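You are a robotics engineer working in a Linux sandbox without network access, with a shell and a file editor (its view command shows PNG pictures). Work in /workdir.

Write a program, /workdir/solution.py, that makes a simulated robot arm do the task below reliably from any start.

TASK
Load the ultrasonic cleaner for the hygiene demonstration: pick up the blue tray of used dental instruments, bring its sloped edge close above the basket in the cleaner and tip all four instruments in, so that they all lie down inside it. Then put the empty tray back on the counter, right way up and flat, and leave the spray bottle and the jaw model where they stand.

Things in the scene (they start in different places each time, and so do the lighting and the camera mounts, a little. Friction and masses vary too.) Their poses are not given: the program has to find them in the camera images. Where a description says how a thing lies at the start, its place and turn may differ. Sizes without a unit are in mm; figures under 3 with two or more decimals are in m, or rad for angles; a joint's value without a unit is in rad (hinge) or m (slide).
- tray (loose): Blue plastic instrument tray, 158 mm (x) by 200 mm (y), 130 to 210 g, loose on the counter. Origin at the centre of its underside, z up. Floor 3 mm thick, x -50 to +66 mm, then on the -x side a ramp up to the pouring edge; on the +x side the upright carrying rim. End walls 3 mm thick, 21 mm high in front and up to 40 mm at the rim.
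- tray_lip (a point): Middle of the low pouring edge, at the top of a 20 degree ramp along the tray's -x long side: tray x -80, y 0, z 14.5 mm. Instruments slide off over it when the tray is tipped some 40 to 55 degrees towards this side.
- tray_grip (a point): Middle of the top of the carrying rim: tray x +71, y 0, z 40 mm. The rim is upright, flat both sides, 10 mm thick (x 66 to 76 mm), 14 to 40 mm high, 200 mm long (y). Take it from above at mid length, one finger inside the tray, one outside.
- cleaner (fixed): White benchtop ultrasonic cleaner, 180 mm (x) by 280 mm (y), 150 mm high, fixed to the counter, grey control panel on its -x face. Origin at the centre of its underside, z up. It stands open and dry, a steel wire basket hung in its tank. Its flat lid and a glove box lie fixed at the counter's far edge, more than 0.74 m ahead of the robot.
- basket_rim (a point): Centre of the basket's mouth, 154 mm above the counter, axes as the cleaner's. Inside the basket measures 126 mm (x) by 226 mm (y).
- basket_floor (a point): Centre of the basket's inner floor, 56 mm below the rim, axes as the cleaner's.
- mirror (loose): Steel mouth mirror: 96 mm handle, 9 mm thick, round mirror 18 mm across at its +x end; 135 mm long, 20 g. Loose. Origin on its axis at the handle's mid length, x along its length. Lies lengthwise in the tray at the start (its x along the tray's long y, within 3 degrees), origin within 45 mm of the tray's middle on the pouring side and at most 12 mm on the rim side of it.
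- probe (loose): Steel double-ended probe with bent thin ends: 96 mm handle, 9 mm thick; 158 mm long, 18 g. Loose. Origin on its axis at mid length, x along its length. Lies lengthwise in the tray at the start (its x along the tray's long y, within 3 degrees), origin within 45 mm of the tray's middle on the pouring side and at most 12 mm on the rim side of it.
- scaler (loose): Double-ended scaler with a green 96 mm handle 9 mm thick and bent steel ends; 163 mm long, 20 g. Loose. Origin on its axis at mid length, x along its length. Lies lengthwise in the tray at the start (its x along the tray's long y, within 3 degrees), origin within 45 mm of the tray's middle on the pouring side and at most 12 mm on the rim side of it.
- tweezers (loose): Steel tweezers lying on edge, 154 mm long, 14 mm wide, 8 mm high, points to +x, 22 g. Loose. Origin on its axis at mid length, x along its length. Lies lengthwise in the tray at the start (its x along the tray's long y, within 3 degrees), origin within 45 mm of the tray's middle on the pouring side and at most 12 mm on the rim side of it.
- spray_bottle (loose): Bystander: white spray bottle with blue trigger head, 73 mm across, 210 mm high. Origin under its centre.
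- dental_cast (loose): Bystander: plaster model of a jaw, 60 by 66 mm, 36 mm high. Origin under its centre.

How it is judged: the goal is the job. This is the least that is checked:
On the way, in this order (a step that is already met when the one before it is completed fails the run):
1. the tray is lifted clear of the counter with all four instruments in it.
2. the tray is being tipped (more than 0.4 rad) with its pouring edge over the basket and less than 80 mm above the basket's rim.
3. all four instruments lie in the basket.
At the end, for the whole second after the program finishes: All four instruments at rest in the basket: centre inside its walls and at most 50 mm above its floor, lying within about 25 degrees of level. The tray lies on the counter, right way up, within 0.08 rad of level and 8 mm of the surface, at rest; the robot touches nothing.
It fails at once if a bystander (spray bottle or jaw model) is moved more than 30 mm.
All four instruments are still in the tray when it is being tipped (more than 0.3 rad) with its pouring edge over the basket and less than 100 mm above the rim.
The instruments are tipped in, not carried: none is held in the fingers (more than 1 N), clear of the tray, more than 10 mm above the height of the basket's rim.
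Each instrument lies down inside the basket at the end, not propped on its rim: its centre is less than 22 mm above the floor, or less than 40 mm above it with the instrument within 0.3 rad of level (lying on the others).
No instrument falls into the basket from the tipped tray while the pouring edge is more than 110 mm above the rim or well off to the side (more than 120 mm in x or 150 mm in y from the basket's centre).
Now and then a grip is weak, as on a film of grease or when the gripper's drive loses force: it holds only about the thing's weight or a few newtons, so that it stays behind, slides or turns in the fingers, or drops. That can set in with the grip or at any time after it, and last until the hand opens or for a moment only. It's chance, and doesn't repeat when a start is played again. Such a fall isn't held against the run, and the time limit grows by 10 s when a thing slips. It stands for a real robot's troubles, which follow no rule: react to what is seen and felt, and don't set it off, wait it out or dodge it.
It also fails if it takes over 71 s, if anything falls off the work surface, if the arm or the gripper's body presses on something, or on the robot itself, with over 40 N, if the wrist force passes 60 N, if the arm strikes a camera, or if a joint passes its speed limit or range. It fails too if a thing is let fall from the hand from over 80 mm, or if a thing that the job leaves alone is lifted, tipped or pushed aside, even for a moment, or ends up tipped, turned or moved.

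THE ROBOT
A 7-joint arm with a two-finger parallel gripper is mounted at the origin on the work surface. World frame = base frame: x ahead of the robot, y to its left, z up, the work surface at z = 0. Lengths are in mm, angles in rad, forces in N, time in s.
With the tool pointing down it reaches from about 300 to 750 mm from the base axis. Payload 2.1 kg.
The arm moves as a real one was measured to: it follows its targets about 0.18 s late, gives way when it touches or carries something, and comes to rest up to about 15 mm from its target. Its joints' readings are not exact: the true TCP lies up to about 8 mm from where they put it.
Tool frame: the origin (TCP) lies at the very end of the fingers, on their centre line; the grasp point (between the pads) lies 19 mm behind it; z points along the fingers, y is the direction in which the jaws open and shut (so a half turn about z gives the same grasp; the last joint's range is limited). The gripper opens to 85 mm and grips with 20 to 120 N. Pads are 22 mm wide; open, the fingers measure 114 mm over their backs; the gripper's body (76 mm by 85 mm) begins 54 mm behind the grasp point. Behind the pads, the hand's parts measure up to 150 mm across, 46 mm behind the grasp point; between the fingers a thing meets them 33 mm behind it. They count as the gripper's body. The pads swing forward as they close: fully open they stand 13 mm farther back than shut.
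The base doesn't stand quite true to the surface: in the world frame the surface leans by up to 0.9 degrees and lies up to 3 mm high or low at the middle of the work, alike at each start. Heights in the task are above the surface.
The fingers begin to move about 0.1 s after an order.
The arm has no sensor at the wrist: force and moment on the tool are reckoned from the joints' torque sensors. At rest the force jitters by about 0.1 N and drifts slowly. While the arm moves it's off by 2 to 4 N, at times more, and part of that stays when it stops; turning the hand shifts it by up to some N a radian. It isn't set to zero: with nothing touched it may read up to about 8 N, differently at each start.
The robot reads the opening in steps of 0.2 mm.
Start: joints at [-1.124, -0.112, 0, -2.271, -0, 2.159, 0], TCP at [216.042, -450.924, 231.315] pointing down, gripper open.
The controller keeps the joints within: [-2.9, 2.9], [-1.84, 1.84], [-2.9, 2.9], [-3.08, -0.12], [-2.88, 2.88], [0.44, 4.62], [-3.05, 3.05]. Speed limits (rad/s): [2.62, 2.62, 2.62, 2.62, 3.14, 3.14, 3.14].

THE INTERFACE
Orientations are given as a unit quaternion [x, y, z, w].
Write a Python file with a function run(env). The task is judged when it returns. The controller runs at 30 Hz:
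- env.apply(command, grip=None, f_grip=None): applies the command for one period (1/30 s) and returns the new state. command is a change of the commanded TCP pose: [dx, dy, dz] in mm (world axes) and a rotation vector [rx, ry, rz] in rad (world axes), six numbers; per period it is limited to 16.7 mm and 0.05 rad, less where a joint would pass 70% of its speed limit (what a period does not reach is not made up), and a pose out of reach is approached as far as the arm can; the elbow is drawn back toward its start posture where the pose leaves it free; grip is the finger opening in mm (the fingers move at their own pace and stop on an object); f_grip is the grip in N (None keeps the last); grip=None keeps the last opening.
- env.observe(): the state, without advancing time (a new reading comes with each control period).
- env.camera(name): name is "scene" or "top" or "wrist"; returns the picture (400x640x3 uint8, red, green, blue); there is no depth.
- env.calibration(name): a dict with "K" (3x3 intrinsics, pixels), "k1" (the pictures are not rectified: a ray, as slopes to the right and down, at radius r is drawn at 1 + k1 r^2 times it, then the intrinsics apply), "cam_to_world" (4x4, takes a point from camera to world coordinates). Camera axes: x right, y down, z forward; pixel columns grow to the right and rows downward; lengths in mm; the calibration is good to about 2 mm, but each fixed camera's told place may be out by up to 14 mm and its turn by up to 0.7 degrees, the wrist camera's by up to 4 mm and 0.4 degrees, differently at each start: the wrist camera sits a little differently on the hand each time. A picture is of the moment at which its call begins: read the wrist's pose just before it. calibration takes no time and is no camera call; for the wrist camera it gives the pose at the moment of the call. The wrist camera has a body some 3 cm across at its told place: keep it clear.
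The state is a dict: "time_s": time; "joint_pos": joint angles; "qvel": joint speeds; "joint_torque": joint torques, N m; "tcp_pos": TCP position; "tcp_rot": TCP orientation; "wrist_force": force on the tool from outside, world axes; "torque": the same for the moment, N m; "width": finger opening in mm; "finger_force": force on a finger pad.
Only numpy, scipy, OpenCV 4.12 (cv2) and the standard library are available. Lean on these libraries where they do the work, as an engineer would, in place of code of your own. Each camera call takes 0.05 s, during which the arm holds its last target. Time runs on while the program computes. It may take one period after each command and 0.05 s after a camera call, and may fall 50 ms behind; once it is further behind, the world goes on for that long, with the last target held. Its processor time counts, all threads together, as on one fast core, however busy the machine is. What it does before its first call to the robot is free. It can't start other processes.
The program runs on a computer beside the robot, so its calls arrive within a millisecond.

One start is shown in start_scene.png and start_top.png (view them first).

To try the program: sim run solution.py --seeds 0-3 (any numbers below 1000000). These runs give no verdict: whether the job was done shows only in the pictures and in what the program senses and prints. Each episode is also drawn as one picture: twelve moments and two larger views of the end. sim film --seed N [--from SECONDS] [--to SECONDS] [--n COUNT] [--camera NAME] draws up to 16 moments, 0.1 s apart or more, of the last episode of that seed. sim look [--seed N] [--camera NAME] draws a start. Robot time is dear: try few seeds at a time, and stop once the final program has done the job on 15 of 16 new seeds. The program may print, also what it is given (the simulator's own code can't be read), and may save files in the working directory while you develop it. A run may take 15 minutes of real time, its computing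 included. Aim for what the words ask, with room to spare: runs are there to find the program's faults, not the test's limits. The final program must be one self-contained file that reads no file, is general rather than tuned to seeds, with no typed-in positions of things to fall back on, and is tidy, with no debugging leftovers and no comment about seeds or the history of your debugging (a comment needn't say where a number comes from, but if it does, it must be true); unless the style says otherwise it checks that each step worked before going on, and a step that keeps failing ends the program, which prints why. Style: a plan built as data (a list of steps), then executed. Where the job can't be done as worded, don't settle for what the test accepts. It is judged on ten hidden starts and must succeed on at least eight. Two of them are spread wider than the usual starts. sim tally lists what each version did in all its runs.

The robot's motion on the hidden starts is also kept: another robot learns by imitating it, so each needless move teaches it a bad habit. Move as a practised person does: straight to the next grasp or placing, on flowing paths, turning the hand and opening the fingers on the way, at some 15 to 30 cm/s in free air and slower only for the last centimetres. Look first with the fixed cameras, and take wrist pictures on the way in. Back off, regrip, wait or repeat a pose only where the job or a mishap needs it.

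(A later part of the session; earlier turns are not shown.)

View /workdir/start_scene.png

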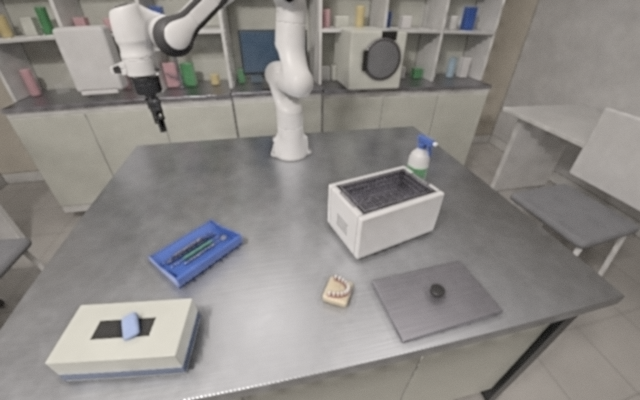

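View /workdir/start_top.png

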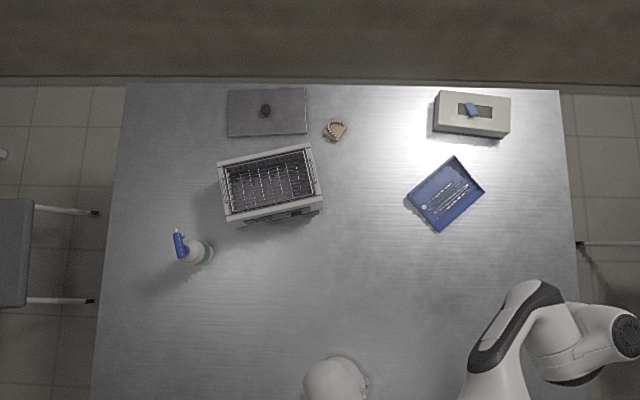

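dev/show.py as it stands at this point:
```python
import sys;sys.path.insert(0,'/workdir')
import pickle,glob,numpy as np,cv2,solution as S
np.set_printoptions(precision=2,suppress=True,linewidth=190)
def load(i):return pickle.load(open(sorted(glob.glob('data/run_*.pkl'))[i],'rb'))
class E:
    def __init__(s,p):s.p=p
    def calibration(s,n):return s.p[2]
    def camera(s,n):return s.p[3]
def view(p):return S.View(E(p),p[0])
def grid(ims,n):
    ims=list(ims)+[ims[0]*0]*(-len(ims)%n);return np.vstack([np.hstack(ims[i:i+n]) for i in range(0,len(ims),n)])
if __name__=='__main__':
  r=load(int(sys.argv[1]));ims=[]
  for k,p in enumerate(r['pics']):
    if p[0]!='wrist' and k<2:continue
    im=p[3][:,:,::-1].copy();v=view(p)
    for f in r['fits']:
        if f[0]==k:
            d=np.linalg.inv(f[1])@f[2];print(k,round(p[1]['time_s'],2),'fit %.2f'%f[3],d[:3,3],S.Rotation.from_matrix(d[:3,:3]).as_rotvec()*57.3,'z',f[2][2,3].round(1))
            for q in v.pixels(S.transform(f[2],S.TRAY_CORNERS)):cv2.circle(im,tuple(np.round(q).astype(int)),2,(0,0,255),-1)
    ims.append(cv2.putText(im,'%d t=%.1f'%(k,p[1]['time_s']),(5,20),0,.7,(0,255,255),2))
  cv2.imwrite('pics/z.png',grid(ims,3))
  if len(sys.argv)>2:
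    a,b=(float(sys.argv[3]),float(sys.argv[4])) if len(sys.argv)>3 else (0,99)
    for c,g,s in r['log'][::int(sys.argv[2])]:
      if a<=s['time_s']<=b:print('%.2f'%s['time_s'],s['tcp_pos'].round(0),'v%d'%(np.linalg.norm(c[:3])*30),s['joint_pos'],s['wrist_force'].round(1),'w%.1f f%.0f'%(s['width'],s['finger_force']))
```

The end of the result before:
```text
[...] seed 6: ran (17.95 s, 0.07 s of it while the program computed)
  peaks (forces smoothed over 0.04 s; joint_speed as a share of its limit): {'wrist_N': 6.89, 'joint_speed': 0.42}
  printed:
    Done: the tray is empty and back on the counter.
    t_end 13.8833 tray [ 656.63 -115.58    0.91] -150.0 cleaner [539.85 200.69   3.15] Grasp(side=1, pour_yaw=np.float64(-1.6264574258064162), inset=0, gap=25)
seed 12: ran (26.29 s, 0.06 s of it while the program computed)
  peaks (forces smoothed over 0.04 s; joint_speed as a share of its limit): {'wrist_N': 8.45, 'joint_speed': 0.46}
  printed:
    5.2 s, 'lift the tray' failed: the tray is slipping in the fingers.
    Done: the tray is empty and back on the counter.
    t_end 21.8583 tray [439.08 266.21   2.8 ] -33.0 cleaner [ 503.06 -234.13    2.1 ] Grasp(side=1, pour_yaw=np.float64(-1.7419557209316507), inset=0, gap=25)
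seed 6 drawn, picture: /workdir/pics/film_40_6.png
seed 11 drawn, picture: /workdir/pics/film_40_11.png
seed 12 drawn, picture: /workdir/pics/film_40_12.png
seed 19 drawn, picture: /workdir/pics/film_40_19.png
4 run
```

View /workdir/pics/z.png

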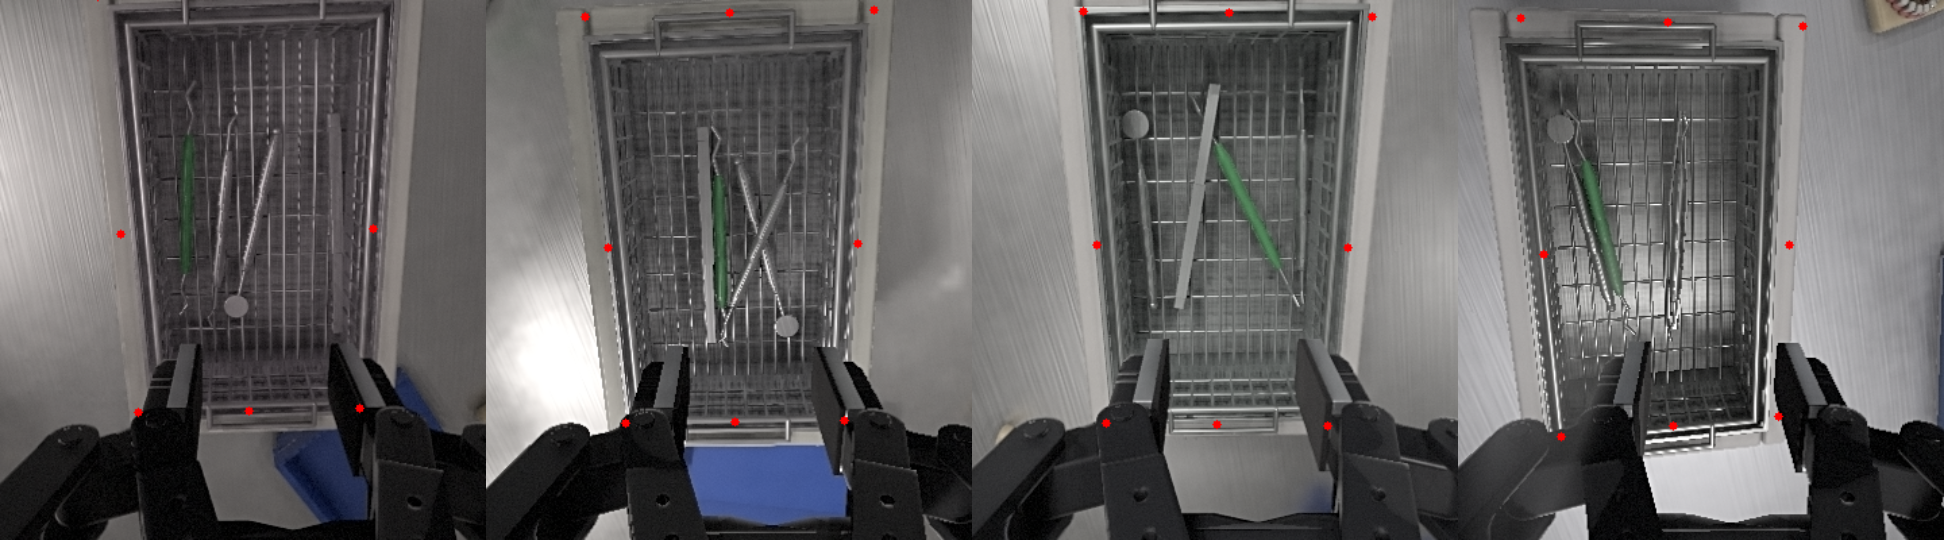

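```bash
cd /workdir; cat > dev/which.py <<'E'
import sys;sys.path.insert(0,'dev')
from show import *
for i in range(-int(sys.argv[1]),0):
    r=load(i);q=np.array([s['qvel'] for _,_,s in r['log']]);k=np.unravel_index(np.abs(q).argmax(),q.shape)
    print(i,r['job']['cleaner'][:2,3].round(),round(r['log'][-1][2]['time_s'],1),'qvel',q[k].round(2),'j',k[1]+1,'t',round(r['log'][k[0]][2]['time_s'],1),'fits',[round(f[3],2) for f in r['fits'][2:]])
E
python3 dev/which.py 4; python3 dev/show.py -1 5 4.5 18.5 | grep -v fit; python3 dev/show.py -3 1 3.9 6.6
```

```text
-4 [540. 201.] 16.6 qvel 1.19 j 7 t 15.8 fits [0.92, 0.97, 0.91, 0.9, 0.9, 0.88, 0.6, 0.76, 0.71, 0.86, 0.82, 0.84, 0.93]
-3 [520. 212.] 17.6 qvel 1.35 j 7 t 16.1 fits [0.93, 0.95, 0.87, 0.89, 0.88, 0.86, 0.91, 0.91, 0.89, 0.93, 0.85, 0.89, 0.88, 0.88]
-2 [ 503. -234.] 24.9 qvel -1.22 j 4 t 15.8 fits [0.95, 0.92, 0.9, 0.91, 0.92, 0.95, 0.91, 0.92, 0.93, 0.92, 0.93, 0.88, 0.63, 0.92, 0.89, 0.93, 0.92, 0.86, 0.94, 0.95]
-1 [ 511. -187.] 21.6 qvel -2.23 j 5 t 12.8 fits [0.83, 0.94, 0.75, 0.8, 0.82, 0.88, 0.9, 0.68, 0.8, 0.86, 0.88, 0.88, 0.89, 0.84, 0.78, 0.93]
4.57 [522. 340.  47.] v87 [ 0.25  0.54  0.34 -1.92 -0.24  2.41  2.09] [-1.1 -3.1  3.8] w42.0 f0
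4.73 [519. 339.  32.] v67 [ 0.28  0.56  0.31 -1.94 -0.24  2.45  2.09] [-0.7 -3.8  5.8] w42.0 f0
4.90 [517. 338.  20.] v19 [ 0.3   0.57  0.28 -1.95 -0.24  2.48  2.08] [-1.4 -4.5  5.7] w42.0 f0
5.07 [518. 337.  13.] v0 [ 0.32  0.58  0.26 -1.95 -0.24  2.5   2.07] [-0.8 -2.9  4.7] w42.0 f0
5.23 [519. 335.  11.] v0 [ 0.33  0.58  0.25 -1.95 -0.24  2.51  2.06] [-1.  -2.2  5.8] w18.6 f0
5.45 [520. 335.  11.] v11 [ 0.35  0.58  0.23 -1.95 -0.23  2.51  2.06] [-1.9 -3.7  8.4] w9.1 f70
5.62 [520. 335.  11.] v64 [ 0.36  0.58  0.22 -1.95 -0.22  2.51  2.05] [-0.8 -3.4  6. ] w9.1 f69
5.78 [520. 336.  12.] v159 [ 0.36  0.58  0.22 -1.95 -0.2   2.51  2.03] [-1.1 -4.3  1.1] w9.1 f69
5.95 [520. 339.  23.] v230 [ 0.37  0.56  0.21 -1.95 -0.17  2.5   2.02] [-2.8 -4.9 -1.3] w9.1 f69
6.12 [521. 340.  54.] v246 [ 0.37  0.5   0.21 -1.95 -0.14  2.44  2.  ] [-0.4 -3.  -1.3] w9.1 f69
6.28 [520. 338.  98.] v241 [ 0.37  0.41  0.21 -1.95 -0.11  2.36  1.98] [-1.5 -2.6 -0.1] w9.1 f69
6.50 [515. 335. 151.] v228 [ 0.38  0.32  0.21 -1.94 -0.08  2.25  1.96] [-2.3 -3.7  1.2] w9.1 f69
6.67 [513. 334. 182.] v207 [ 0.38  0.27  0.2  -1.92 -0.07  2.18  1.95] [-0.7 -3.9 -0.5] w9.1 f69
6.83 [514. 333. 215.] v141 [ 0.39  0.24  0.2  -1.88 -0.05  2.11  1.94] [-1.6 -2.   1.4] w9.1 f69
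7.00 [517. 327. 243.] v206 [ 0.39  0.21  0.18 -1.84 -0.04  2.05  1.93] [-1.  -3.1  0. ] w9.1 f69
7.17 [527. 305. 253.] v229 [ 0.39  0.19  0.14 -1.84 -0.03  2.03  1.91] [-2.8 -1.7  2.3] w9.1 f69
7.33 [540. 269. 251.] v234 [ 0.37  0.18  0.1  -1.85 -0.02  2.03  1.88] [-2.3 -3.2  1.8] w9.1 f69
7.55 [551. 223. 245.] v232 [ 0.33  0.16  0.06 -1.9  -0.01  2.04  1.83] [-1.1 -3.6  1.5] w9.1 f69
7.72 [557. 192. 242.] v224 [ 0.3   0.14  0.03 -1.94 -0.01  2.07  1.81] [-1.3 -2.1  1.9] w9.1 f69
7.88 [564. 155. 240.] v228 [ 0.27  0.11 -0.   -1.97 -0.    2.1   1.78] [-0.7 -2.1  1.9] w9.1 f69
8.05 [571. 116. 238.] v226 [ 0.23  0.1  -0.03 -2.    0.    2.13  1.75] [-2.9 -2.3  1.3] w9.1 f69
8.22 [578.  79. 236.] v226 [ 0.2   0.1  -0.06 -2.02  0.01  2.15  1.72] [-1.9 -3.   0.6] w9.1 f69
8.43 [586.  32. 235.] v229 [ 0.15  0.1  -0.09 -2.02  0.01  2.18  1.68] [-1.8 -4.2  0.7] w9.1 f69
8.60 [590.   3. 234.] v237 [ 0.11  0.1  -0.11 -2.02  0.02  2.19  1.65] [-1.6 -1.2  1.8] w9.1 f69
8.77 [595. -27. 229.] v241 [ 0.08  0.12 -0.13 -2.02  0.03  2.21  1.63] [-0.6 -1.6  0.9] w9.1 f69
8.93 [605. -64. 224.] v244 [ 0.04  0.15 -0.15 -1.98  0.04  2.22  1.6 ] [-1.6 -0.3  1.5] w9.1 f69
9.10 [ 618. -102.  221.] v241 [-0.01  0.2  -0.16 -1.93  0.05  2.22  1.58] [-0.8 -3.6  1.7] w9.1 f69
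9.27 [ 632. -139.  219.] v237 [-0.06  0.26 -0.17 -1.86  0.06  2.22  1.55] [-2.4 -3.7  1.8] w9.1 f69
9.48 [ 649. -186.  215.] v204 [-0.12  0.34 -0.18 -1.77  0.08  2.22  1.53] [-1.3 -3.5  1.4] w9.1 f69
9.65 [ 657. -214.  212.] v77 [-0.16  0.38 -0.18 -1.71  0.09  2.21  1.51] [-1.  -2.   2.2] w9.1 f69
9.82 [ 663. -234.  212.] v40 [-0.19  0.41 -0.18 -1.68  0.09  2.22  1.5 ] [-0.1 -3.3  1.1] w9.1 f69
9.98 [ 675. -244.  219.] v35 [-0.19  0.41 -0.18 -1.68  0.09  2.28  1.5 ] [-0.4 -5.9  1.7] w9.1 f69
10.15 [ 685. -246.  223.] v52 [-0.2   0.39 -0.17 -1.72  0.09  2.38  1.5 ] [-0.3 -4.1 -0.1] w9.1 f69
10.32 [ 685. -245.  227.] v69 [-0.2   0.35 -0.15 -1.8   0.09  2.48  1.5 ] [-1.5 -6.  -0.5] w9.1 f69
10.53 [ 676. -242.  236.] v62 [-0.21  0.27 -0.14 -1.93  0.09  2.62  1.49] [ 0.4 -3.2  1.3] w9.1 f70
10.70 [ 669. -240.  243.] v60 [-0.22  0.22 -0.13 -2.01  0.1   2.71  1.49] [ 0.2 -3.3  0.3] w9.1 f70
10.87 [ 663. -238.  250.] v66 [-0.23  0.18 -0.12 -2.1   0.11  2.82  1.47] [-0.6 -3.4 -0.4] w8.9 f71
11.03 [ 656. -235.  257.] v65 [-0.24  0.14 -0.1  -2.18  0.14  2.94  1.45] [ 0.5 -5.1  1. ] w8.9 f71
11.20 [ 649. -232.  265.] v62 [-0.25  0.1  -0.07 -2.25  0.19  3.04  1.4 ] [-0.7 -5.9  2.1] w8.9 f71
11.37 [ 643. -229.  274.] v41 [-0.28  0.07 -0.02 -2.31  0.35  3.15  1.26] [ 0.4 -3.3  2.2] w8.9 f72
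11.58 [ 634. -226.  281.] v21 [-0.33  0.05  0.1  -2.34  0.73  3.23  0.93] [-0.2 -4.5  3.1] w8.9 f72
11.75 [ 622. -226.  279.] v22 [-0.39  0.04  0.2  -2.33  1.04  3.26  0.65] [ 0.2 -4.1  2.8] w8.9 f72
11.97 [ 615. -225.  283.] v29 [-0.44  0.04  0.28 -2.26  1.46  3.28  0.27] [ 0.3 -4.7  3.3] w8.9 f72
12.13 [ 612. -225.  287.] v40 [-0.45  0.04  0.28 -2.21  1.74  3.28 -0.01] [-1.  -3.4  2.5] w8.9 f72
12.30 [ 617. -230.  295.] v53 [-0.45  0.04  0.28 -2.18  1.77  3.28 -0.12] [-2.2 -3.2  2.1] w8.9 f72
12.47 [ 630. -238.  301.] v65 [-0.45  0.06  0.28 -2.2   1.48  3.28  0.11] [-1.2 -3.3  1.7] w8.9 f72
12.63 [ 636. -246.  300.] v97 [-0.39  0.07  0.19 -2.25  1.12  3.28  0.41] [-2.1 -3.3  2.1] w8.9 f72
12.80 [ 642. -250.  299.] v113 [-0.24  0.07 -0.01 -2.29  0.76  3.26  0.72] [-3.6 -3.7  3.3] w8.9 f72
13.02 [ 644. -243.  287.] v119 [-0.06  0.07 -0.26 -2.3   0.34  3.14  1.14] [-3.1 -5.1  3.6] w8.9 f72
13.18 [ 640. -228.  273.] v227 [-0.01  0.07 -0.33 -2.24  0.19  2.94  1.36] [ 0.9 -6.7  3.8] w8.9 f72
13.35 [ 643. -203.  272.] v263 [ 0.02  0.07 -0.33 -2.18  0.14  2.79  1.46] [-1.2 -7.1  2.9] w8.9 f72
13.52 [ 647. -165.  266.] v281 [ 0.04  0.07 -0.3  -2.18  0.11  2.75  1.52] [-2.1 -5.6  2.9] w8.9 f72
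13.68 [ 648. -120.  261.] v290 [ 0.07  0.06 -0.25 -2.18  0.08  2.71  1.56] [-1.7 -6.6  2.9] w8.9 f72
13.85 [638. -73. 259.] v290 [ 0.09  0.02 -0.21 -2.21  0.06  2.68  1.6 ] [ 0.6 -5.5  2.9] w8.9 f72
14.07 [619. -21. 261.] v293 [ 0.11 -0.03 -0.15 -2.26  0.03  2.64  1.64] [ 0.1 -5.1  2.5] w8.9 f72
14.23 [604.  18. 261.] v280 [ 0.13 -0.07 -0.11 -2.29  0.01  2.6   1.67] [-0.4 -6.1  3.1] w8.9 f72
14.40 [588.  64. 260.] v277 [ 0.16 -0.09 -0.05 -2.3  -0.01  2.56  1.72] [-0.2 -5.6  3.4] w8.9 f72
14.57 [572. 111. 258.] v272 [ 0.2  -0.1  -0.   -2.3  -0.02  2.52  1.76] [-0.6 -6.5  1.7] w8.9 f72
14.73 [554. 154. 255.] v272 [ 0.23 -0.1   0.04 -2.29 -0.03  2.48  1.81] [-2.  -5.7  1.5] w8.9 f72
14.95 [535. 208. 260.] v278 [ 0.29 -0.09  0.1  -2.25 -0.05  2.41  1.86] [-2.3 -2.5  2.1] w8.9 f72
15.12 [528. 242. 262.] v268 [ 0.32 -0.05  0.12 -2.19 -0.05  2.36  1.89] [ 1.3 -6.9  0.9] w8.9 f72
15.28 [522. 279. 261.] v195 [ 0.36  0.    0.15 -2.12 -0.07  2.31  1.92] [-0.5 -5.2  4.2] w8.9 f72
15.45 [517. 316. 251.] v249 [ 0.4   0.07  0.17 -2.05 -0.08  2.27  1.96] [-1.  -3.9  3.4] w8.9 f72
15.62 [513. 331. 223.] v280 [ 0.43  0.13  0.17 -2.03 -0.11  2.29  1.99] [-2.2 -4.4  5.8] w8.9 f72
15.78 [518. 335. 180.] v271 [ 0.44  0.21  0.16 -2.04 -0.14  2.35  2.02] [-1.8 -4.   2.9] w8.9 f72
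16.00 [522. 336. 118.] v207 [ 0.46  0.33  0.13 -2.05 -0.18  2.47  2.05] [-0.6 -2.9 -0.2] w8.9 f72
16.17 [522. 336.  85.] v153 [ 0.48  0.39  0.11 -2.06 -0.2   2.53  2.06] [-2.  -3.4  5.6] w8.9 f72
16.33 [521. 336.  60.] v114 [ 0.49  0.43  0.09 -2.06 -0.21  2.58  2.08] [-1.8 -3.6  4.9] w8.9 f72
16.50 [520. 336.  39.] v55 [ 0.51  0.47  0.08 -2.06 -0.21  2.63  2.08] [-1.8 -2.7  2.9] w8.9 f72
16.67 [520. 336.  26.] v42 [ 0.52  0.5   0.06 -2.06 -0.21  2.66  2.09] [-2.9 -3.5 10.1] w8.9 f73
16.83 [520. 336.  26.] v21 [ 0.53  0.5   0.06 -2.06 -0.21  2.66  2.09] [-3.2 -4.2 12.9] w8.9 f74
17.05 [520. 337.  26.] v0 [ 0.54  0.5   0.05 -2.06 -0.21  2.66  2.09] [-3.  -4.5 13.9] w8.9 f74
17.22 [521. 335.  22.] v0 [ 0.55  0.51  0.04 -2.06 -0.21  2.67  2.09] [-2.3 -2.6  5.3] w32.2 f0
17.38 [521. 334.  16.] v37 [ 0.55  0.52  0.03 -2.06 -0.21  2.68  2.09] [-3.  -2.5  4.2] w42.0 f0
17.55 [521. 334.  16.] v125 [ 0.56  0.52  0.03 -2.06 -0.21  2.68  2.09] [-3.  -2.7  3.4] w42.0 f0
17.72 [524. 337.  25.] v187 [ 0.56  0.5   0.03 -2.06 -0.21  2.68  2.09] [-2.5 -4.1  0.9] w42.0 f0
17.88 [528. 338.  49.] v208 [ 0.56  0.46  0.03 -2.06 -0.2   2.64  2.09] [-1.1 -3.3  1.3] w42.0 f0
18.05 [529. 338.  86.] v88 [ 0.56  0.39  0.03 -2.06 -0.19  2.58  2.09] [-2.  -3.2  2. ] w42.0 f0
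18.22 [526. 338. 116.] v17 [ 0.57  0.32  0.03 -2.07 -0.18  2.52  2.08] [-0.3 -4.2  3.9] w42.0 f0
18.43 [520. 335. 124.] v59 [ 0.57  0.29  0.03 -2.09 -0.18  2.51  2.08] [-0.1 -3.4  3.9] w42.0 f0
1 2.41 fit 0.93 [  7.48 -24.86   3.35] [-0.19  0.05  1.36] z 3.5
2 2.76 fit 0.95 [-1.11  0.38 -2.22] [-0.32 -0.02  0.06] z 1.3
3 4.14 fit 0.87 [2.56 2.44 0.32] [-0.16 -0.01 -0.1 ] z 0.5
4 5.16 fit 0.89 [ 0.08 -0.41 -0.7 ] [-0.02 -0.44  0.26] z 93.3
5 6.17 fit 0.88 [ 0.02 -0.24 -1.06] [ 0.05 -0.38  0.21] z 182.7
6 7.19 fit 0.86 [ 0.06 -0.25 -0.95] [ 0.07 -0.5   0.16] z 183.9
7 8.21 fit 0.91 [-0.12 -0.18 -1.  ] [ 0.15 -0.46  0.1 ] z 196.9
8 9.22 fit 0.91 [-0.31 -0.29 -1.15] [ 0.35 -0.22  0.21] z 220.2
9 9.31 fit 0.89 [-0.28 -0.28 -1.21] [ 0.26 -0.29  0.19] z 222.6
10 10.32 fit 0.93 [-0.16 -0.41 -0.8 ] [ 0.16 -0.49  0.19] z 229.0
11 11.34 fit 0.85 [ 0.13 -0.44 -0.9 ] [-0.07 -0.43  0.28] z 198.7
12 12.36 fit 0.89 [ 0.08 -0.55 -0.7 ] [-0.1  -0.49  0.33] z 136.8
13 13.38 fit 0.88 [ 0.2  -0.49 -0.75] [-0.15 -0.28  0.37] z 1.0
14 14.66 fit 0.88 [ 1.69 -0.26  2.32] [-0.96  0.72  0.01] z 2.6
3.91 [506. -11.  14.] v0 [-0.25  0.33  0.21 -2.37 -0.16  2.7   0.43] [-1.3  2.4 -1.1] w42.0 f0
3.94 [506. -11.  13.] v0 [-0.25  0.33  0.2  -2.37 -0.16  2.7   0.43] [-1.   2.7 -1.1] w38.4 f0
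3.98 [506. -11.  13.] v0 [-0.24  0.34  0.2  -2.37 -0.16  2.7   0.43] [-0.9  2.7 -0.4] w33.7 f0
4.01 [507. -12.  13.] v0 [-0.24  0.34  0.2  -2.37 -0.16  2.7   0.43] [-1.   2.7 -0.7] w28.8 f0
4.04 [507. -12.  13.] v0 [-0.24  0.34  0.2  -2.37 -0.16  2.7   0.43] [-0.7  2.6  0.2] w23.7 f0
4.08 [507. -12.  13.] v0 [-0.23  0.34  0.19 -2.37 -0.16  2.7   0.43] [-1.4  2.5 -0.5] w18.6 f0
4.11 [507. -11.  13.] v0 [-0.23  0.34  0.19 -2.37 -0.16  2.7   0.43] [-1.6  2.5 -0.2] w13.8 f0
4.14 [508. -11.  13.] v0 [-0.23  0.34  0.19 -2.37 -0.16  2.7   0.43] [-7.4  2.9 17.4] w9.1 f52
4.22 [508. -12.  13.] v0 [-0.22  0.34  0.18 -2.37 -0.16  2.7   0.43] [-1.5  2.5 -1.2] w8.9 f71
4.26 [508. -12.  13.] v7 [-0.22  0.34  0.18 -2.37 -0.16  2.7   0.43] [-1.8  2.9  0.5] w8.9 f71
4.29 [508. -12.  13.] v10 [-0.22  0.34  0.18 -2.37 -0.16  2.7   0.43] [-2.5  2.6  1.7] w8.9 f71
4.33 [508. -12.  13.] v16 [-0.22  0.34  0.18 -2.37 -0.16  2.7   0.43] [-2.4  2.6  2. ] w8.9 f71
4.36 [508. -12.  13.] v25 [-0.22  0.34  0.18 -2.37 -0.16  2.7   0.43] [-2.2  2.6  1.6] w8.9 f71
4.39 [508. -12.  13.] v37 [-0.21  0.34  0.18 -2.37 -0.16  2.7   0.43] [-2.2  2.6  1.6] w8.9 f71
4.42 [509. -12.  13.] v49 [-0.21  0.34  0.17 -2.37 -0.16  2.7   0.43] [-2.1  2.5  1.4] w8.9 f71
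4.46 [509. -12.  13.] v64 [-0.21  0.34  0.17 -2.37 -0.16  2.7   0.43] [-2.1  2.6  1.2] w8.9 f71
4.49 [509. -12.  13.] v81 [-0.21  0.34  0.17 -2.37 -0.16  2.7   0.43] [-1.9  2.7  0.5] w8.9 f71
4.53 [509. -12.  13.] v99 [-0.21  0.34  0.17 -2.37 -0.16  2.7   0.43] [-1.7  2.9 -0.3] w8.9 f71
4.56 [509. -12.  13.] v119 [-0.21  0.34  0.17 -2.37 -0.16  2.7   0.43] [-1.5  2.6 -1.3] w8.9 f71
4.59 [509. -12.  14.] v140 [-0.21  0.34  0.17 -2.37 -0.16  2.7   0.43] [-1.6  2.3 -2.2] w8.9 f71
4.62 [509. -12.  14.] v160 [-0.21  0.33  0.17 -2.37 -0.15  2.7   0.43] [-1.5  2.2 -3.5] w8.9 f70
4.66 [510. -12.  15.] v179 [-0.21  0.33  0.17 -2.37 -0.15  2.7   0.43] [-1.   2.2 -4.4] w8.9 f70
4.69 [510. -13.  16.] v196 [-0.21  0.33  0.17 -2.37 -0.15  2.7   0.43] [-0.7  1.8 -5.4] w8.9 f70
4.72 [510. -13.  18.] v211 [-0.21  0.33  0.17 -2.37 -0.15  2.7   0.43] [ 0.2  1.8 -6.2] w8.9 f70
4.76 [511. -13.  20.] v224 [-0.21  0.32  0.17 -2.37 -0.14  2.69  0.43] [-0.5  2.7 -7. ] w8.9 f70
4.79 [511. -13.  24.] v233 [-0.21  0.31  0.17 -2.37 -0.14  2.69  0.43] [-0.5  3.2 -6.7] w8.9 f70
4.83 [511. -14.  28.] v239 [-0.2   0.3   0.17 -2.37 -0.13  2.68  0.43] [-0.9  3.5 -7.2] w8.9 f70
4.86 [512. -14.  33.] v242 [-0.2   0.29  0.17 -2.37 -0.13  2.66  0.43] [-1.5  2.3 -5.7] w8.9 f70
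4.89 [512. -14.  39.] v242 [-0.2   0.27  0.17 -2.37 -0.12  2.65  0.42] [-0.4  2.6 -6.8] w8.9 f70
4.92 [512. -15.  46.] v241 [-0.2   0.26  0.17 -2.37 -0.11  2.63  0.42] [-1.6  3.2 -6.5] w8.9 f70
4.96 [513. -15.  54.] v241 [-0.2   0.24  0.17 -2.37 -0.1   2.61  0.42] [-1.   1.8 -8.2] w8.9 f70
4.99 [513. -15.  62.] v241 [-0.2   0.22  0.17 -2.37 -0.1   2.59  0.41] [-1.2  1.9 -6.5] w8.9 f70
5.03 [513. -16.  70.] v241 [-0.2   0.2   0.17 -2.36 -0.09  2.57  0.4 ] [-1.4  2.  -6.9] w8.9 f70
5.06 [513. -16.  79.] v241 [-0.2   0.18  0.17 -2.36 -0.08  2.55  0.4 ] [-1.   1.6 -5.1] w8.9 f70
5.09 [513. -16.  88.] v241 [-0.2   0.16  0.17 -2.36 -0.07  2.53  0.39] [-3.1  1.  -5.5] w8.9 f70
5.12 [513. -15.  97.] v238 [-0.19  0.14  0.17 -2.36 -0.07  2.51  0.38] [-2.3  1.4 -6.1] w8.9 f70
5.16 [512. -15. 106.] v233 [-0.19  0.12  0.17 -2.36 -0.06  2.49  0.38] [-0.7  1.4 -5.6] w8.9 f70
5.24 [510. -13. 128.] v226 [-0.19  0.07  0.17 -2.36 -0.04  2.44  0.35] [ 0.2  1.7 -4.8] w8.9 f70
5.28 [509. -12. 136.] v210 [-0.19  0.05  0.17 -2.35 -0.04  2.42  0.35] [-0.3  2.2 -4.4] w8.9 f70
5.31 [508. -11. 143.] v199 [-0.18  0.04  0.17 -2.35 -0.04  2.4   0.34] [-2.3  2.9 -4.8] w8.9 f70
5.34 [507.  -9. 149.] v188 [-0.18  0.02  0.17 -2.35 -0.03  2.39  0.33] [-2.7  1.4 -5.5] w8.9 f70
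5.38 [506.  -8. 155.] v178 [-0.18  0.01  0.17 -2.35 -0.03  2.38  0.32] [-1.3  2.  -4.6] w8.9 f70
5.41 [504.  -6. 161.] v163 [-0.17 -0.01  0.17 -2.35 -0.02  2.36  0.31] [-1.4  1.3 -4.2] w8.9 f70
5.44 [502.  -4. 166.] v152 [-0.17 -0.02  0.17 -2.35 -0.02  2.35  0.3 ] [-2.   1.2 -4.5] w8.9 f70
5.47 [501.  -2. 170.] v149 [-0.17 -0.03  0.17 -2.35 -0.01  2.33  0.29] [-1.1  0.5 -5.4] w8.9 f70
5.51 [499.   0. 175.] v149 [-0.16 -0.04  0.17 -2.35 -0.01  2.32  0.27] [-1.   0.9 -5.7] w8.9 f70
5.54 [498.   3. 179.] v150 [-0.16 -0.05  0.17 -2.35 -0.01  2.31  0.26] [-0.8  0.8 -4.5] w8.9 f70
5.58 [496.   6. 183.] v151 [-0.15 -0.06  0.17 -2.35 -0.    2.3   0.24] [-1.3  0.3 -5. ] w8.9 f70
5.61 [495.   9. 187.] v151 [-0.15 -0.07  0.17 -2.35  0.    2.29  0.22] [-1.1 -0.2 -4.1] w8.9 f70
5.64 [493.  13. 190.] v150 [-0.14 -0.08  0.17 -2.35  0.    2.28  0.21] [-0.3  1.3 -3.7] w8.9 f70
5.67 [492.  17. 193.] v150 [-0.13 -0.09  0.17 -2.35  0.01  2.27  0.19] [-0.4 -0.  -4.8] w8.9 f70
5.71 [491.  21. 195.] v150 [-0.12 -0.1   0.17 -2.35  0.01  2.27  0.17] [-0.3  0.4 -5.5] w8.9 f70
5.74 [489.  26. 197.] v151 [-0.11 -0.1   0.17 -2.35  0.01  2.26  0.15] [ 1.2 -0.4 -3.8] w8.9 f70
5.78 [488.  30. 199.] v152 [-0.11 -0.11  0.17 -2.36  0.02  2.26  0.13] [ 0.2 -0.  -3. ] w8.9 f70
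5.81 [486.  35. 200.] v153 [-0.1  -0.11  0.17 -2.36  0.02  2.25  0.11] [ 0.6 -0.3 -4.2] w8.9 f70
5.84 [484.  40. 200.] v153 [-0.09 -0.12  0.17 -2.36  0.02  2.25  0.09] [ 0.2 -0.1 -4.3] w8.9 f70
5.88 [482.  44. 201.] v153 [-0.08 -0.12  0.17 -2.37  0.02  2.25  0.07] [ 0.9 -0.9 -3.7] w8.9 f70
5.91 [480.  49. 200.] v153 [-0.07 -0.13  0.17 -2.37  0.03  2.25  0.05] [ 0.9  0.7 -2.8] w8.9 f70
5.94 [478.  54. 200.] v153 [-0.06 -0.13  0.17 -2.38  0.03  2.25  0.03] [ 1.3  0.4 -2.9] w8.9 f70
5.97 [475.  58. 200.] v153 [-0.05 -0.14  0.17 -2.38  0.03  2.25  0.01] [ 0.7  1.6 -3.4] w8.9 f70
6.01 [472.  63. 199.] v152 [-0.04 -0.14  0.17 -2.39  0.03  2.25 -0.01] [ 0.3  2.3 -3.4] w8.9 f70
6.04 [469.  67. 198.] v151 [-0.04 -0.14  0.18 -2.4   0.03  2.25 -0.03] [-0.1  1.7 -5.1] w8.9 f70
6.08 [466.  72. 198.] v151 [-0.03 -0.15  0.18 -2.4   0.04  2.25 -0.05] [-0.7  2.2 -4.2] w8.9 f70
6.11 [463.  76. 197.] v150 [-0.02 -0.16  0.18 -2.41  0.04  2.25 -0.07] [-2.1  1.2 -4.6] w8.9 f70
6.14 [460.  80. 197.] v149 [-0.01 -0.16  0.18 -2.42  0.04  2.25 -0.09] [-0.9  2.5 -4.2] w8.9 f70
6.17 [457.  85. 197.] v149 [ 0.   -0.17  0.18 -2.42  0.04  2.25 -0.11] [ 0.1  2.1 -3.7] w8.9 f70
6.26 [449.  95. 196.] v148 [ 0.03 -0.18  0.18 -2.44  0.04  2.25 -0.16] [-0.4  2.8 -4.4] w8.9 f70
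6.29 [447.  99. 196.] v148 [ 0.03 -0.19  0.18 -2.44  0.05  2.25 -0.17] [-2.2  2.6 -3.7] w8.9 f70
6.33 [444. 102. 196.] v148 [ 0.04 -0.19  0.18 -2.45  0.05  2.25 -0.18] [-0.3  1.6 -3.9] w8.9 f70
6.36 [442. 105. 197.] v150 [ 0.05 -0.2   0.18 -2.45  0.05  2.25 -0.2 ] [-0.2  1.9 -4.3] w8.9 f70
6.39 [440. 108. 197.] v152 [ 0.06 -0.2   0.18 -2.46  0.05  2.25 -0.22] [ 0.3  1.1 -4.2] w8.9 f70
6.42 [438. 112. 197.] v148 [ 0.07 -0.21  0.18 -2.46  0.05  2.25 -0.23] [ 0.8  2.  -3.6] w8.9 f70
6.46 [435. 115. 197.] v145 [ 0.07 -0.21  0.18 -2.47  0.05  2.25 -0.25] [ 0.7  1.3 -4.6] w8.9 f70
6.49 [433. 118. 197.] v144 [ 0.08 -0.21  0.18 -2.47  0.05  2.25 -0.27] [-0.2  1.9 -4.7] w8.9 f70
6.53 [431. 122. 198.] v146 [ 0.09 -0.22  0.18 -2.47  0.05  2.25 -0.29] [ 0.3  2.4 -4.1] w8.9 f70
6.56 [428. 126. 198.] v147 [ 0.1  -0.22  0.18 -2.48  0.05  2.25 -0.31] [-0.5  3.  -3.8] w8.9 f70
6.59 [426. 130. 198.] v148 [ 0.11 -0.23  0.18 -2.48  0.05  2.25 -0.32] [-0.1  2.6 -3.7] w8.9 f70
```

```bash
cd /workdir; python3 dev/show.py -2 2 4.1 9.5; python3 - <<'E'
import cv2;i=cv2.imread('/workdir/pics/z.png');cv2.imwrite('/workdir/pics/z.png',i[:1200])
E
```

View /workdir/pics/z.png

```text
1 3.14 fit 0.95 [ 11.03 -10.21   2.32] [-0.02  0.03  1.37] z 2.5
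2 3.46 fit 0.92 [-0.    0.44 -0.21] [ 0.11 -0.06  0.01] z 2.3
3 4.84 fit 0.90 [-1.94  0.12  1.29] [-0.07 -0.1  -0.5 ] z 2.3
4 5.19 fit 0.91 [ 0.16 -0.16  1.44] [-0.41  0.06  0.2 ] z 3.3
5 6.21 fit 0.92 [-0.6  -0.08  2.6 ] [ 0.2  -1.24 -0.27] z 3.6
6 6.49 fit 0.95 [ 1.35 -0.34  0.9 ] [-0.07 -0.32  0.04] z 4.6
7 8.14 fit 0.91 [-1.81  2.29 -1.13] [-0.6  -0.39 -0.59] z 4.9
8 9.16 fit 0.92 [ 0.21 -0.57 -2.28] [-0.25 -0.48  0.26] z 90.7
9 10.18 fit 0.93 [ 0.28 -0.54 -1.9 ] [-0.4  -0.49  0.28] z 239.7
10 11.19 fit 0.92 [ 0.35 -0.61 -1.98] [-0.57 -0.31  0.27] z 221.1
11 12.21 fit 0.93 [-0.02 -0.37 -2.67] [-0.03 -0.45  0.31] z 204.3
12 13.22 fit 0.88 [-0.08 -0.63 -2.09] [ 0.11 -0.64  0.48] z 189.8
13 14.24 fit 0.63 [-0.28 -1.05 -4.98] [-0.74 -0.83  0.44] z 197.4
14 14.89 fit 0.92 [-0.06 -0.71 -3.13] [-0.24 -0.58  0.53] z 218.0
15 15.91 fit 0.89 [-0.05 -0.86 -2.49] [-0.74 -0.6   0.51] z 228.6
16 16.93 fit 0.93 [-0.01 -0.68 -3.47] [ 0.01 -0.74  0.53] z 220.3
17 17.94 fit 0.92 [ 0.39 -0.85 -2.9 ] [-0.48 -0.52  0.44] z 231.1
18 18.96 fit 0.86 [ 0.27 -0.8  -3.14] [-0.13 -0.67  0.53] z 215.6
19 19.98 fit 0.94 [ 0.32 -0.9  -3.01] [-0.23 -0.62  0.41] z 12.3
20 21.86 fit 0.95 [0.61 1.4  1.77] [ 0.29 -0.29 -0.55] z 2.8
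4.11 [498. 227.  51.] v87 [ 0.14  0.34  0.28 -2.22 -0.15  2.54 -0.45] [2.9 4.  0. ] w42.0 f0
4.17 [497. 227.  44.] v84 [ 0.15  0.35  0.26 -2.23 -0.15  2.56 -0.45] [ 3.1  4.  -0.2] w42.0 f0
4.24 [496. 227.  38.] v74 [ 0.16  0.36  0.25 -2.23 -0.15  2.58 -0.45] [3.7 4.7 0.2] w42.0 f0
4.31 [495. 227.  33.] v57 [ 0.17  0.37  0.24 -2.24 -0.16  2.59 -0.45] [ 4.   4.7 -1. ] w42.0 f0
4.38 [495. 226.  28.] v36 [ 0.18  0.38  0.23 -2.24 -0.16  2.6  -0.45] [ 4.2  4.7 -0.7] w42.0 f0
4.44 [494. 226.  23.] v18 [ 0.19  0.39  0.22 -2.24 -0.16  2.61 -0.45] [2.7 4.1 0.4] w42.0 f0
4.51 [494. 226.  20.] v6 [ 0.2   0.4   0.21 -2.24 -0.16  2.62 -0.45] [ 2.8  5.5 -0.9] w42.0 f0
4.58 [493. 226.  17.] v0 [ 0.21  0.4   0.21 -2.24 -0.16  2.63 -0.45] [ 2.1  5.1 -0.6] w42.0 f0
4.64 [494. 225.  15.] v0 [ 0.22  0.4   0.2  -2.24 -0.16  2.63 -0.45] [ 1.7  5.5 -1.5] w38.4 f0
4.71 [494. 225.  15.] v0 [ 0.22  0.41  0.19 -2.24 -0.16  2.64 -0.45] [ 2.1  5.8 -1.1] w28.8 f0
4.78 [494. 225.  14.] v0 [ 0.23  0.41  0.19 -2.24 -0.16  2.64 -0.45] [ 2.2  6.2 -0.8] w18.6 f0
4.84 [494. 225.  14.] v0 [ 0.23  0.41  0.18 -2.24 -0.16  2.64 -0.45] [-0.   4.3 13.8] w9.1 f50
4.96 [495. 225.  14.] v5 [ 0.24  0.4   0.18 -2.24 -0.16  2.64 -0.45] [0.9 4.9 3.2] w8.7 f71
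5.03 [495. 225.  14.] v15 [ 0.24  0.4   0.18 -2.24 -0.16  2.64 -0.45] [0.8 5.1 3. ] w8.7 f71
5.09 [495. 225.  14.] v36 [ 0.24  0.4   0.17 -2.24 -0.16  2.64 -0.45] [1.  5.3 2.3] w8.7 f71
5.16 [495. 225.  14.] v64 [ 0.25  0.4   0.17 -2.24 -0.16  2.64 -0.45] [ 1.9  5.7 -0.8] w9.8 f10
5.28 [495. 225.  15.] v170 [ 0.25  0.4   0.17 -2.24 -0.16  2.64 -0.45] [ 1.5  5.2 -1.5] w10.0 f8
5.34 [495. 225.  15.] v19 [ 0.25  0.4   0.16 -2.24 -0.15  2.64 -0.45] [ 1.6  5.2 -0.8] w10.0 f8
5.41 [495. 225.  15.] v0 [ 0.26  0.4   0.16 -2.24 -0.15  2.64 -0.45] [ 1.8  5.  -0.3] w10.0 f8
5.47 [495. 225.  15.] v0 [ 0.26  0.4   0.16 -2.24 -0.15  2.64 -0.45] [ 1.9  5.  -0.9] w13.4 f0
5.54 [495. 224.  15.] v0 [ 0.26  0.4   0.16 -2.24 -0.15  2.64 -0.45] [ 2.1  4.8 -1. ] w23.2 f0
5.61 [495. 224.  15.] v0 [ 0.26  0.4   0.15 -2.24 -0.14  2.64 -0.45] [ 2.2  4.7 -1.2] w33.1 f0
5.67 [495. 224.  15.] v21 [ 0.27  0.4   0.15 -2.24 -0.14  2.64 -0.45] [ 2.2  5.  -1.3] w41.6 f0
5.74 [495. 224.  15.] v43 [ 0.27  0.4   0.15 -2.24 -0.14  2.64 -0.45] [ 2.2  5.2 -1.8] w42.0 f0
5.81 [495. 225.  15.] v78 [ 0.27  0.4   0.14 -2.24 -0.13  2.64 -0.45] [ 1.9  4.5 -2. ] w42.0 f0
5.88 [496. 225.  16.] v115 [ 0.28  0.4   0.14 -2.24 -0.13  2.64 -0.45] [ 2.   3.8 -2.5] w42.0 f0
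5.94 [497. 226.  19.] v150 [ 0.28  0.39  0.14 -2.24 -0.12  2.64 -0.45] [ 2.9  4.2 -3. ] w42.0 f0
6.01 [497. 227.  23.] v180 [ 0.28  0.38  0.14 -2.24 -0.12  2.63 -0.45] [ 3.4  5.  -2.9] w42.0 f0
6.08 [498. 227.  30.] v203 [ 0.28  0.37  0.14 -2.24 -0.11  2.62 -0.45] [ 5.1  5.2 -3. ] w42.0 f0
6.14 [498. 227.  39.] v218 [ 0.28  0.35  0.14 -2.24 -0.1   2.6  -0.46] [ 4.1  4.9 -2.6] w42.0 f0
6.21 [498. 226.  51.] v208 [ 0.28  0.32  0.14 -2.24 -0.09  2.57 -0.47] [ 3.3  3.5 -3.9] w42.0 f0
6.33 [498. 225.  75.] v154 [ 0.28  0.27  0.14 -2.24 -0.08  2.52 -0.48] [ 3.8  2.4 -2.6] w42.0 f0
6.39 [498. 225.  89.] v70 [ 0.28  0.24  0.14 -2.24 -0.07  2.49 -0.49] [ 5.4  3.3 -1.5] w42.0 f0
6.46 [497. 225. 100.] v28 [ 0.29  0.21  0.14 -2.24 -0.06  2.47 -0.49] [ 5.6  3.3 -2. ] w42.0 f0
6.58 [496. 224. 113.] v109 [ 0.29  0.19  0.14 -2.24 -0.06  2.44 -0.5 ] [ 3.2  2.8 -1. ] w42.0 f0
6.64 [495. 225. 115.] v150 [ 0.29  0.18  0.14 -2.24 -0.05  2.43 -0.51] [ 3.8  2.4 -0.6] w42.0 f0
6.71 [494. 224. 114.] v162 [ 0.29  0.18  0.14 -2.25 -0.05  2.43 -0.51] [4.4 3.1 0.4] w42.0 f0
6.78 [491. 224. 109.] v152 [ 0.3   0.19  0.13 -2.25 -0.05  2.44 -0.51] [4.3 3.5 3.1] w42.0 f0
6.84 [489. 223. 102.] v143 [ 0.3   0.2   0.13 -2.26 -0.05  2.46 -0.51] [5.3 4.  1. ] w42.0 f0
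6.91 [487. 224.  93.] v133 [ 0.31  0.21  0.13 -2.27 -0.05  2.48 -0.51] [3.9 4.5 1.4] w42.0 f0
6.97 [486. 224.  82.] v122 [ 0.31  0.23  0.12 -2.28 -0.05  2.51 -0.51] [6.  4.9 1.3] w42.0 f0
7.04 [486. 224.  71.] v112 [ 0.32  0.25  0.12 -2.28 -0.05  2.53 -0.51] [4.9 5.1 0.2] w42.0 f0
7.11 [486. 225.  61.] v102 [ 0.32  0.28  0.11 -2.28 -0.05  2.56 -0.51] [4.  4.1 0.5] w42.0 f0
7.17 [486. 225.  52.] v93 [ 0.33  0.3   0.1  -2.28 -0.06  2.58 -0.51] [ 2.5  4.  -1. ] w42.0 f0
7.24 [487. 224.  43.] v78 [ 0.33  0.32  0.1  -2.28 -0.06  2.6  -0.51] [3.1 4.1 1.1] w42.0 f0
7.31 [487. 224.  36.] v58 [ 0.34  0.33  0.09 -2.28 -0.06  2.62 -0.51] [1.5 3.8 0.6] w42.0 f0
7.38 [487. 223.  30.] v36 [ 0.34  0.35  0.08 -2.28 -0.07  2.63 -0.51] [2.3 3.5 1.2] w42.0 f0
7.44 [488. 222.  25.] v19 [ 0.35  0.36  0.08 -2.28 -0.07  2.64 -0.51] [3.2 2.7 1.4] w42.0 f0
7.51 [488. 222.  21.] v14 [ 0.35  0.37  0.07 -2.28 -0.07  2.65 -0.51] [3.  2.7 0.6] w42.0 f0
7.58 [488. 222.  19.] v14 [ 0.36  0.37  0.07 -2.28 -0.07  2.66 -0.51] [3.2 2.9 0.4] w42.0 f0
7.64 [489. 222.  18.] v14 [ 0.36  0.37  0.06 -2.28 -0.08  2.66 -0.51] [3.  3.  0.8] w42.0 f0
7.71 [489. 222.  18.] v13 [ 0.36  0.37  0.06 -2.28 -0.08  2.66 -0.51] [2.8 2.7 0.5] w42.0 f0
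7.78 [490. 222.  19.] v11 [ 0.37  0.37  0.06 -2.28 -0.08  2.66 -0.51] [ 2.8  3.  -0.1] w42.0 f0
7.84 [491. 223.  19.] v8 [ 0.37  0.37  0.05 -2.27 -0.08  2.66 -0.51] [ 2.8  2.6 -0.6] w42.0 f0
7.91 [493. 223.  20.] v0 [ 0.38  0.37  0.05 -2.27 -0.08  2.66 -0.51] [ 2.8  2.2 -0.5] w42.0 f0
7.97 [493. 223.  21.] v0 [ 0.38  0.37  0.05 -2.27 -0.08  2.66 -0.51] [ 2.9  2.4 -0.6] w33.7 f0
8.04 [494. 223.  21.] v0 [ 0.38  0.37  0.05 -2.27 -0.08  2.66 -0.51] [ 2.8  2.5 -0.2] w23.7 f0
8.11 [494. 223.  21.] v0 [ 0.38  0.37  0.04 -2.27 -0.08  2.66 -0.51] [ 2.7  2.4 -0.4] w13.8 f0
8.22 [495. 224.  22.] v0 [ 0.38  0.37  0.04 -2.27 -0.08  2.66 -0.51] [2.8 2.  0.6] w8.5 f70
8.29 [495. 224.  22.] v2 [ 0.39  0.37  0.04 -2.27 -0.08  2.66 -0.51] [2.9 2.2 0.8] w8.5 f70
8.36 [495. 224.  22.] v18 [ 0.39  0.37  0.04 -2.27 -0.08  2.66 -0.51] [2.7 2.3 0.7] w8.5 f70
8.43 [495. 224.  22.] v43 [ 0.39  0.37  0.04 -2.27 -0.08  2.66 -0.51] [2.5 2.2 0.7] w8.5 f70
8.49 [495. 224.  22.] v74 [ 0.39  0.37  0.04 -2.27 -0.08  2.66 -0.51] [2.2 2.2 0.5] w8.5 f70
8.56 [495. 224.  22.] v113 [ 0.39  0.37  0.04 -2.27 -0.08  2.66 -0.51] [2.  2.3 0. ] w8.5 f70
8.62 [496. 224.  23.] v153 [ 0.39  0.37  0.04 -2.26 -0.08  2.66 -0.51] [ 1.7  2.5 -1.2] w8.5 f70
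8.69 [496. 224.  24.] v189 [ 0.39  0.37  0.03 -2.26 -0.08  2.65 -0.5 ] [ 2.9  3.1 -4.6] w8.5 f69
8.76 [498. 224.  28.] v218 [ 0.39  0.36  0.03 -2.26 -0.08  2.64 -0.5 ] [ 3.4  3.6 -5.5] w8.5 f69
8.82 [499. 224.  34.] v237 [ 0.39  0.35  0.03 -2.25 -0.08  2.62 -0.5 ] [ 3.2  3.5 -6.1] w8.5 f69
8.89 [500. 224.  44.] v247 [ 0.39  0.33  0.03 -2.25 -0.08  2.6  -0.5 ] [ 1.5  4.4 -6.6] w8.5 f69
8.96 [501. 224.  58.] v253 [ 0.39  0.31  0.03 -2.24 -0.08  2.56 -0.5 ] [ 3.5  4.5 -6. ] w8.5 f69
9.03 [503. 223.  74.] v257 [ 0.39  0.28  0.03 -2.24 -0.08  2.53 -0.5 ] [ 3.8  4.7 -4.4] w8.5 f69
9.09 [504. 223.  92.] v255 [ 0.4   0.24  0.03 -2.23 -0.08  2.49 -0.5 ] [ 4.4  4.1 -3.5] w8.5 f69
9.16 [504. 223. 110.] v248 [ 0.4   0.2   0.03 -2.23 -0.07  2.45 -0.5 ] [ 4.7  3.5 -3.5] w8.5 f69
9.28 [503. 222. 142.] v235 [ 0.4   0.14  0.03 -2.22 -0.07  2.38 -0.5 ] [ 3.6  4.  -2.2] w8.5 f69
9.34 [501. 222. 157.] v233 [ 0.4   0.11  0.03 -2.21 -0.06  2.35 -0.5 ] [ 3.6  3.6 -4.1] w8.5 f69
9.41 [499. 222. 171.] v225 [ 0.4   0.09  0.03 -2.21 -0.06  2.31 -0.5 ] [ 2.7  3.6 -5.4] w8.5 f69
9.47 [498. 221. 183.] v211 [ 0.4   0.06  0.03 -2.2  -0.06  2.28 -0.5 ] [ 3.   2.3 -5.4] w8.5 f69
```

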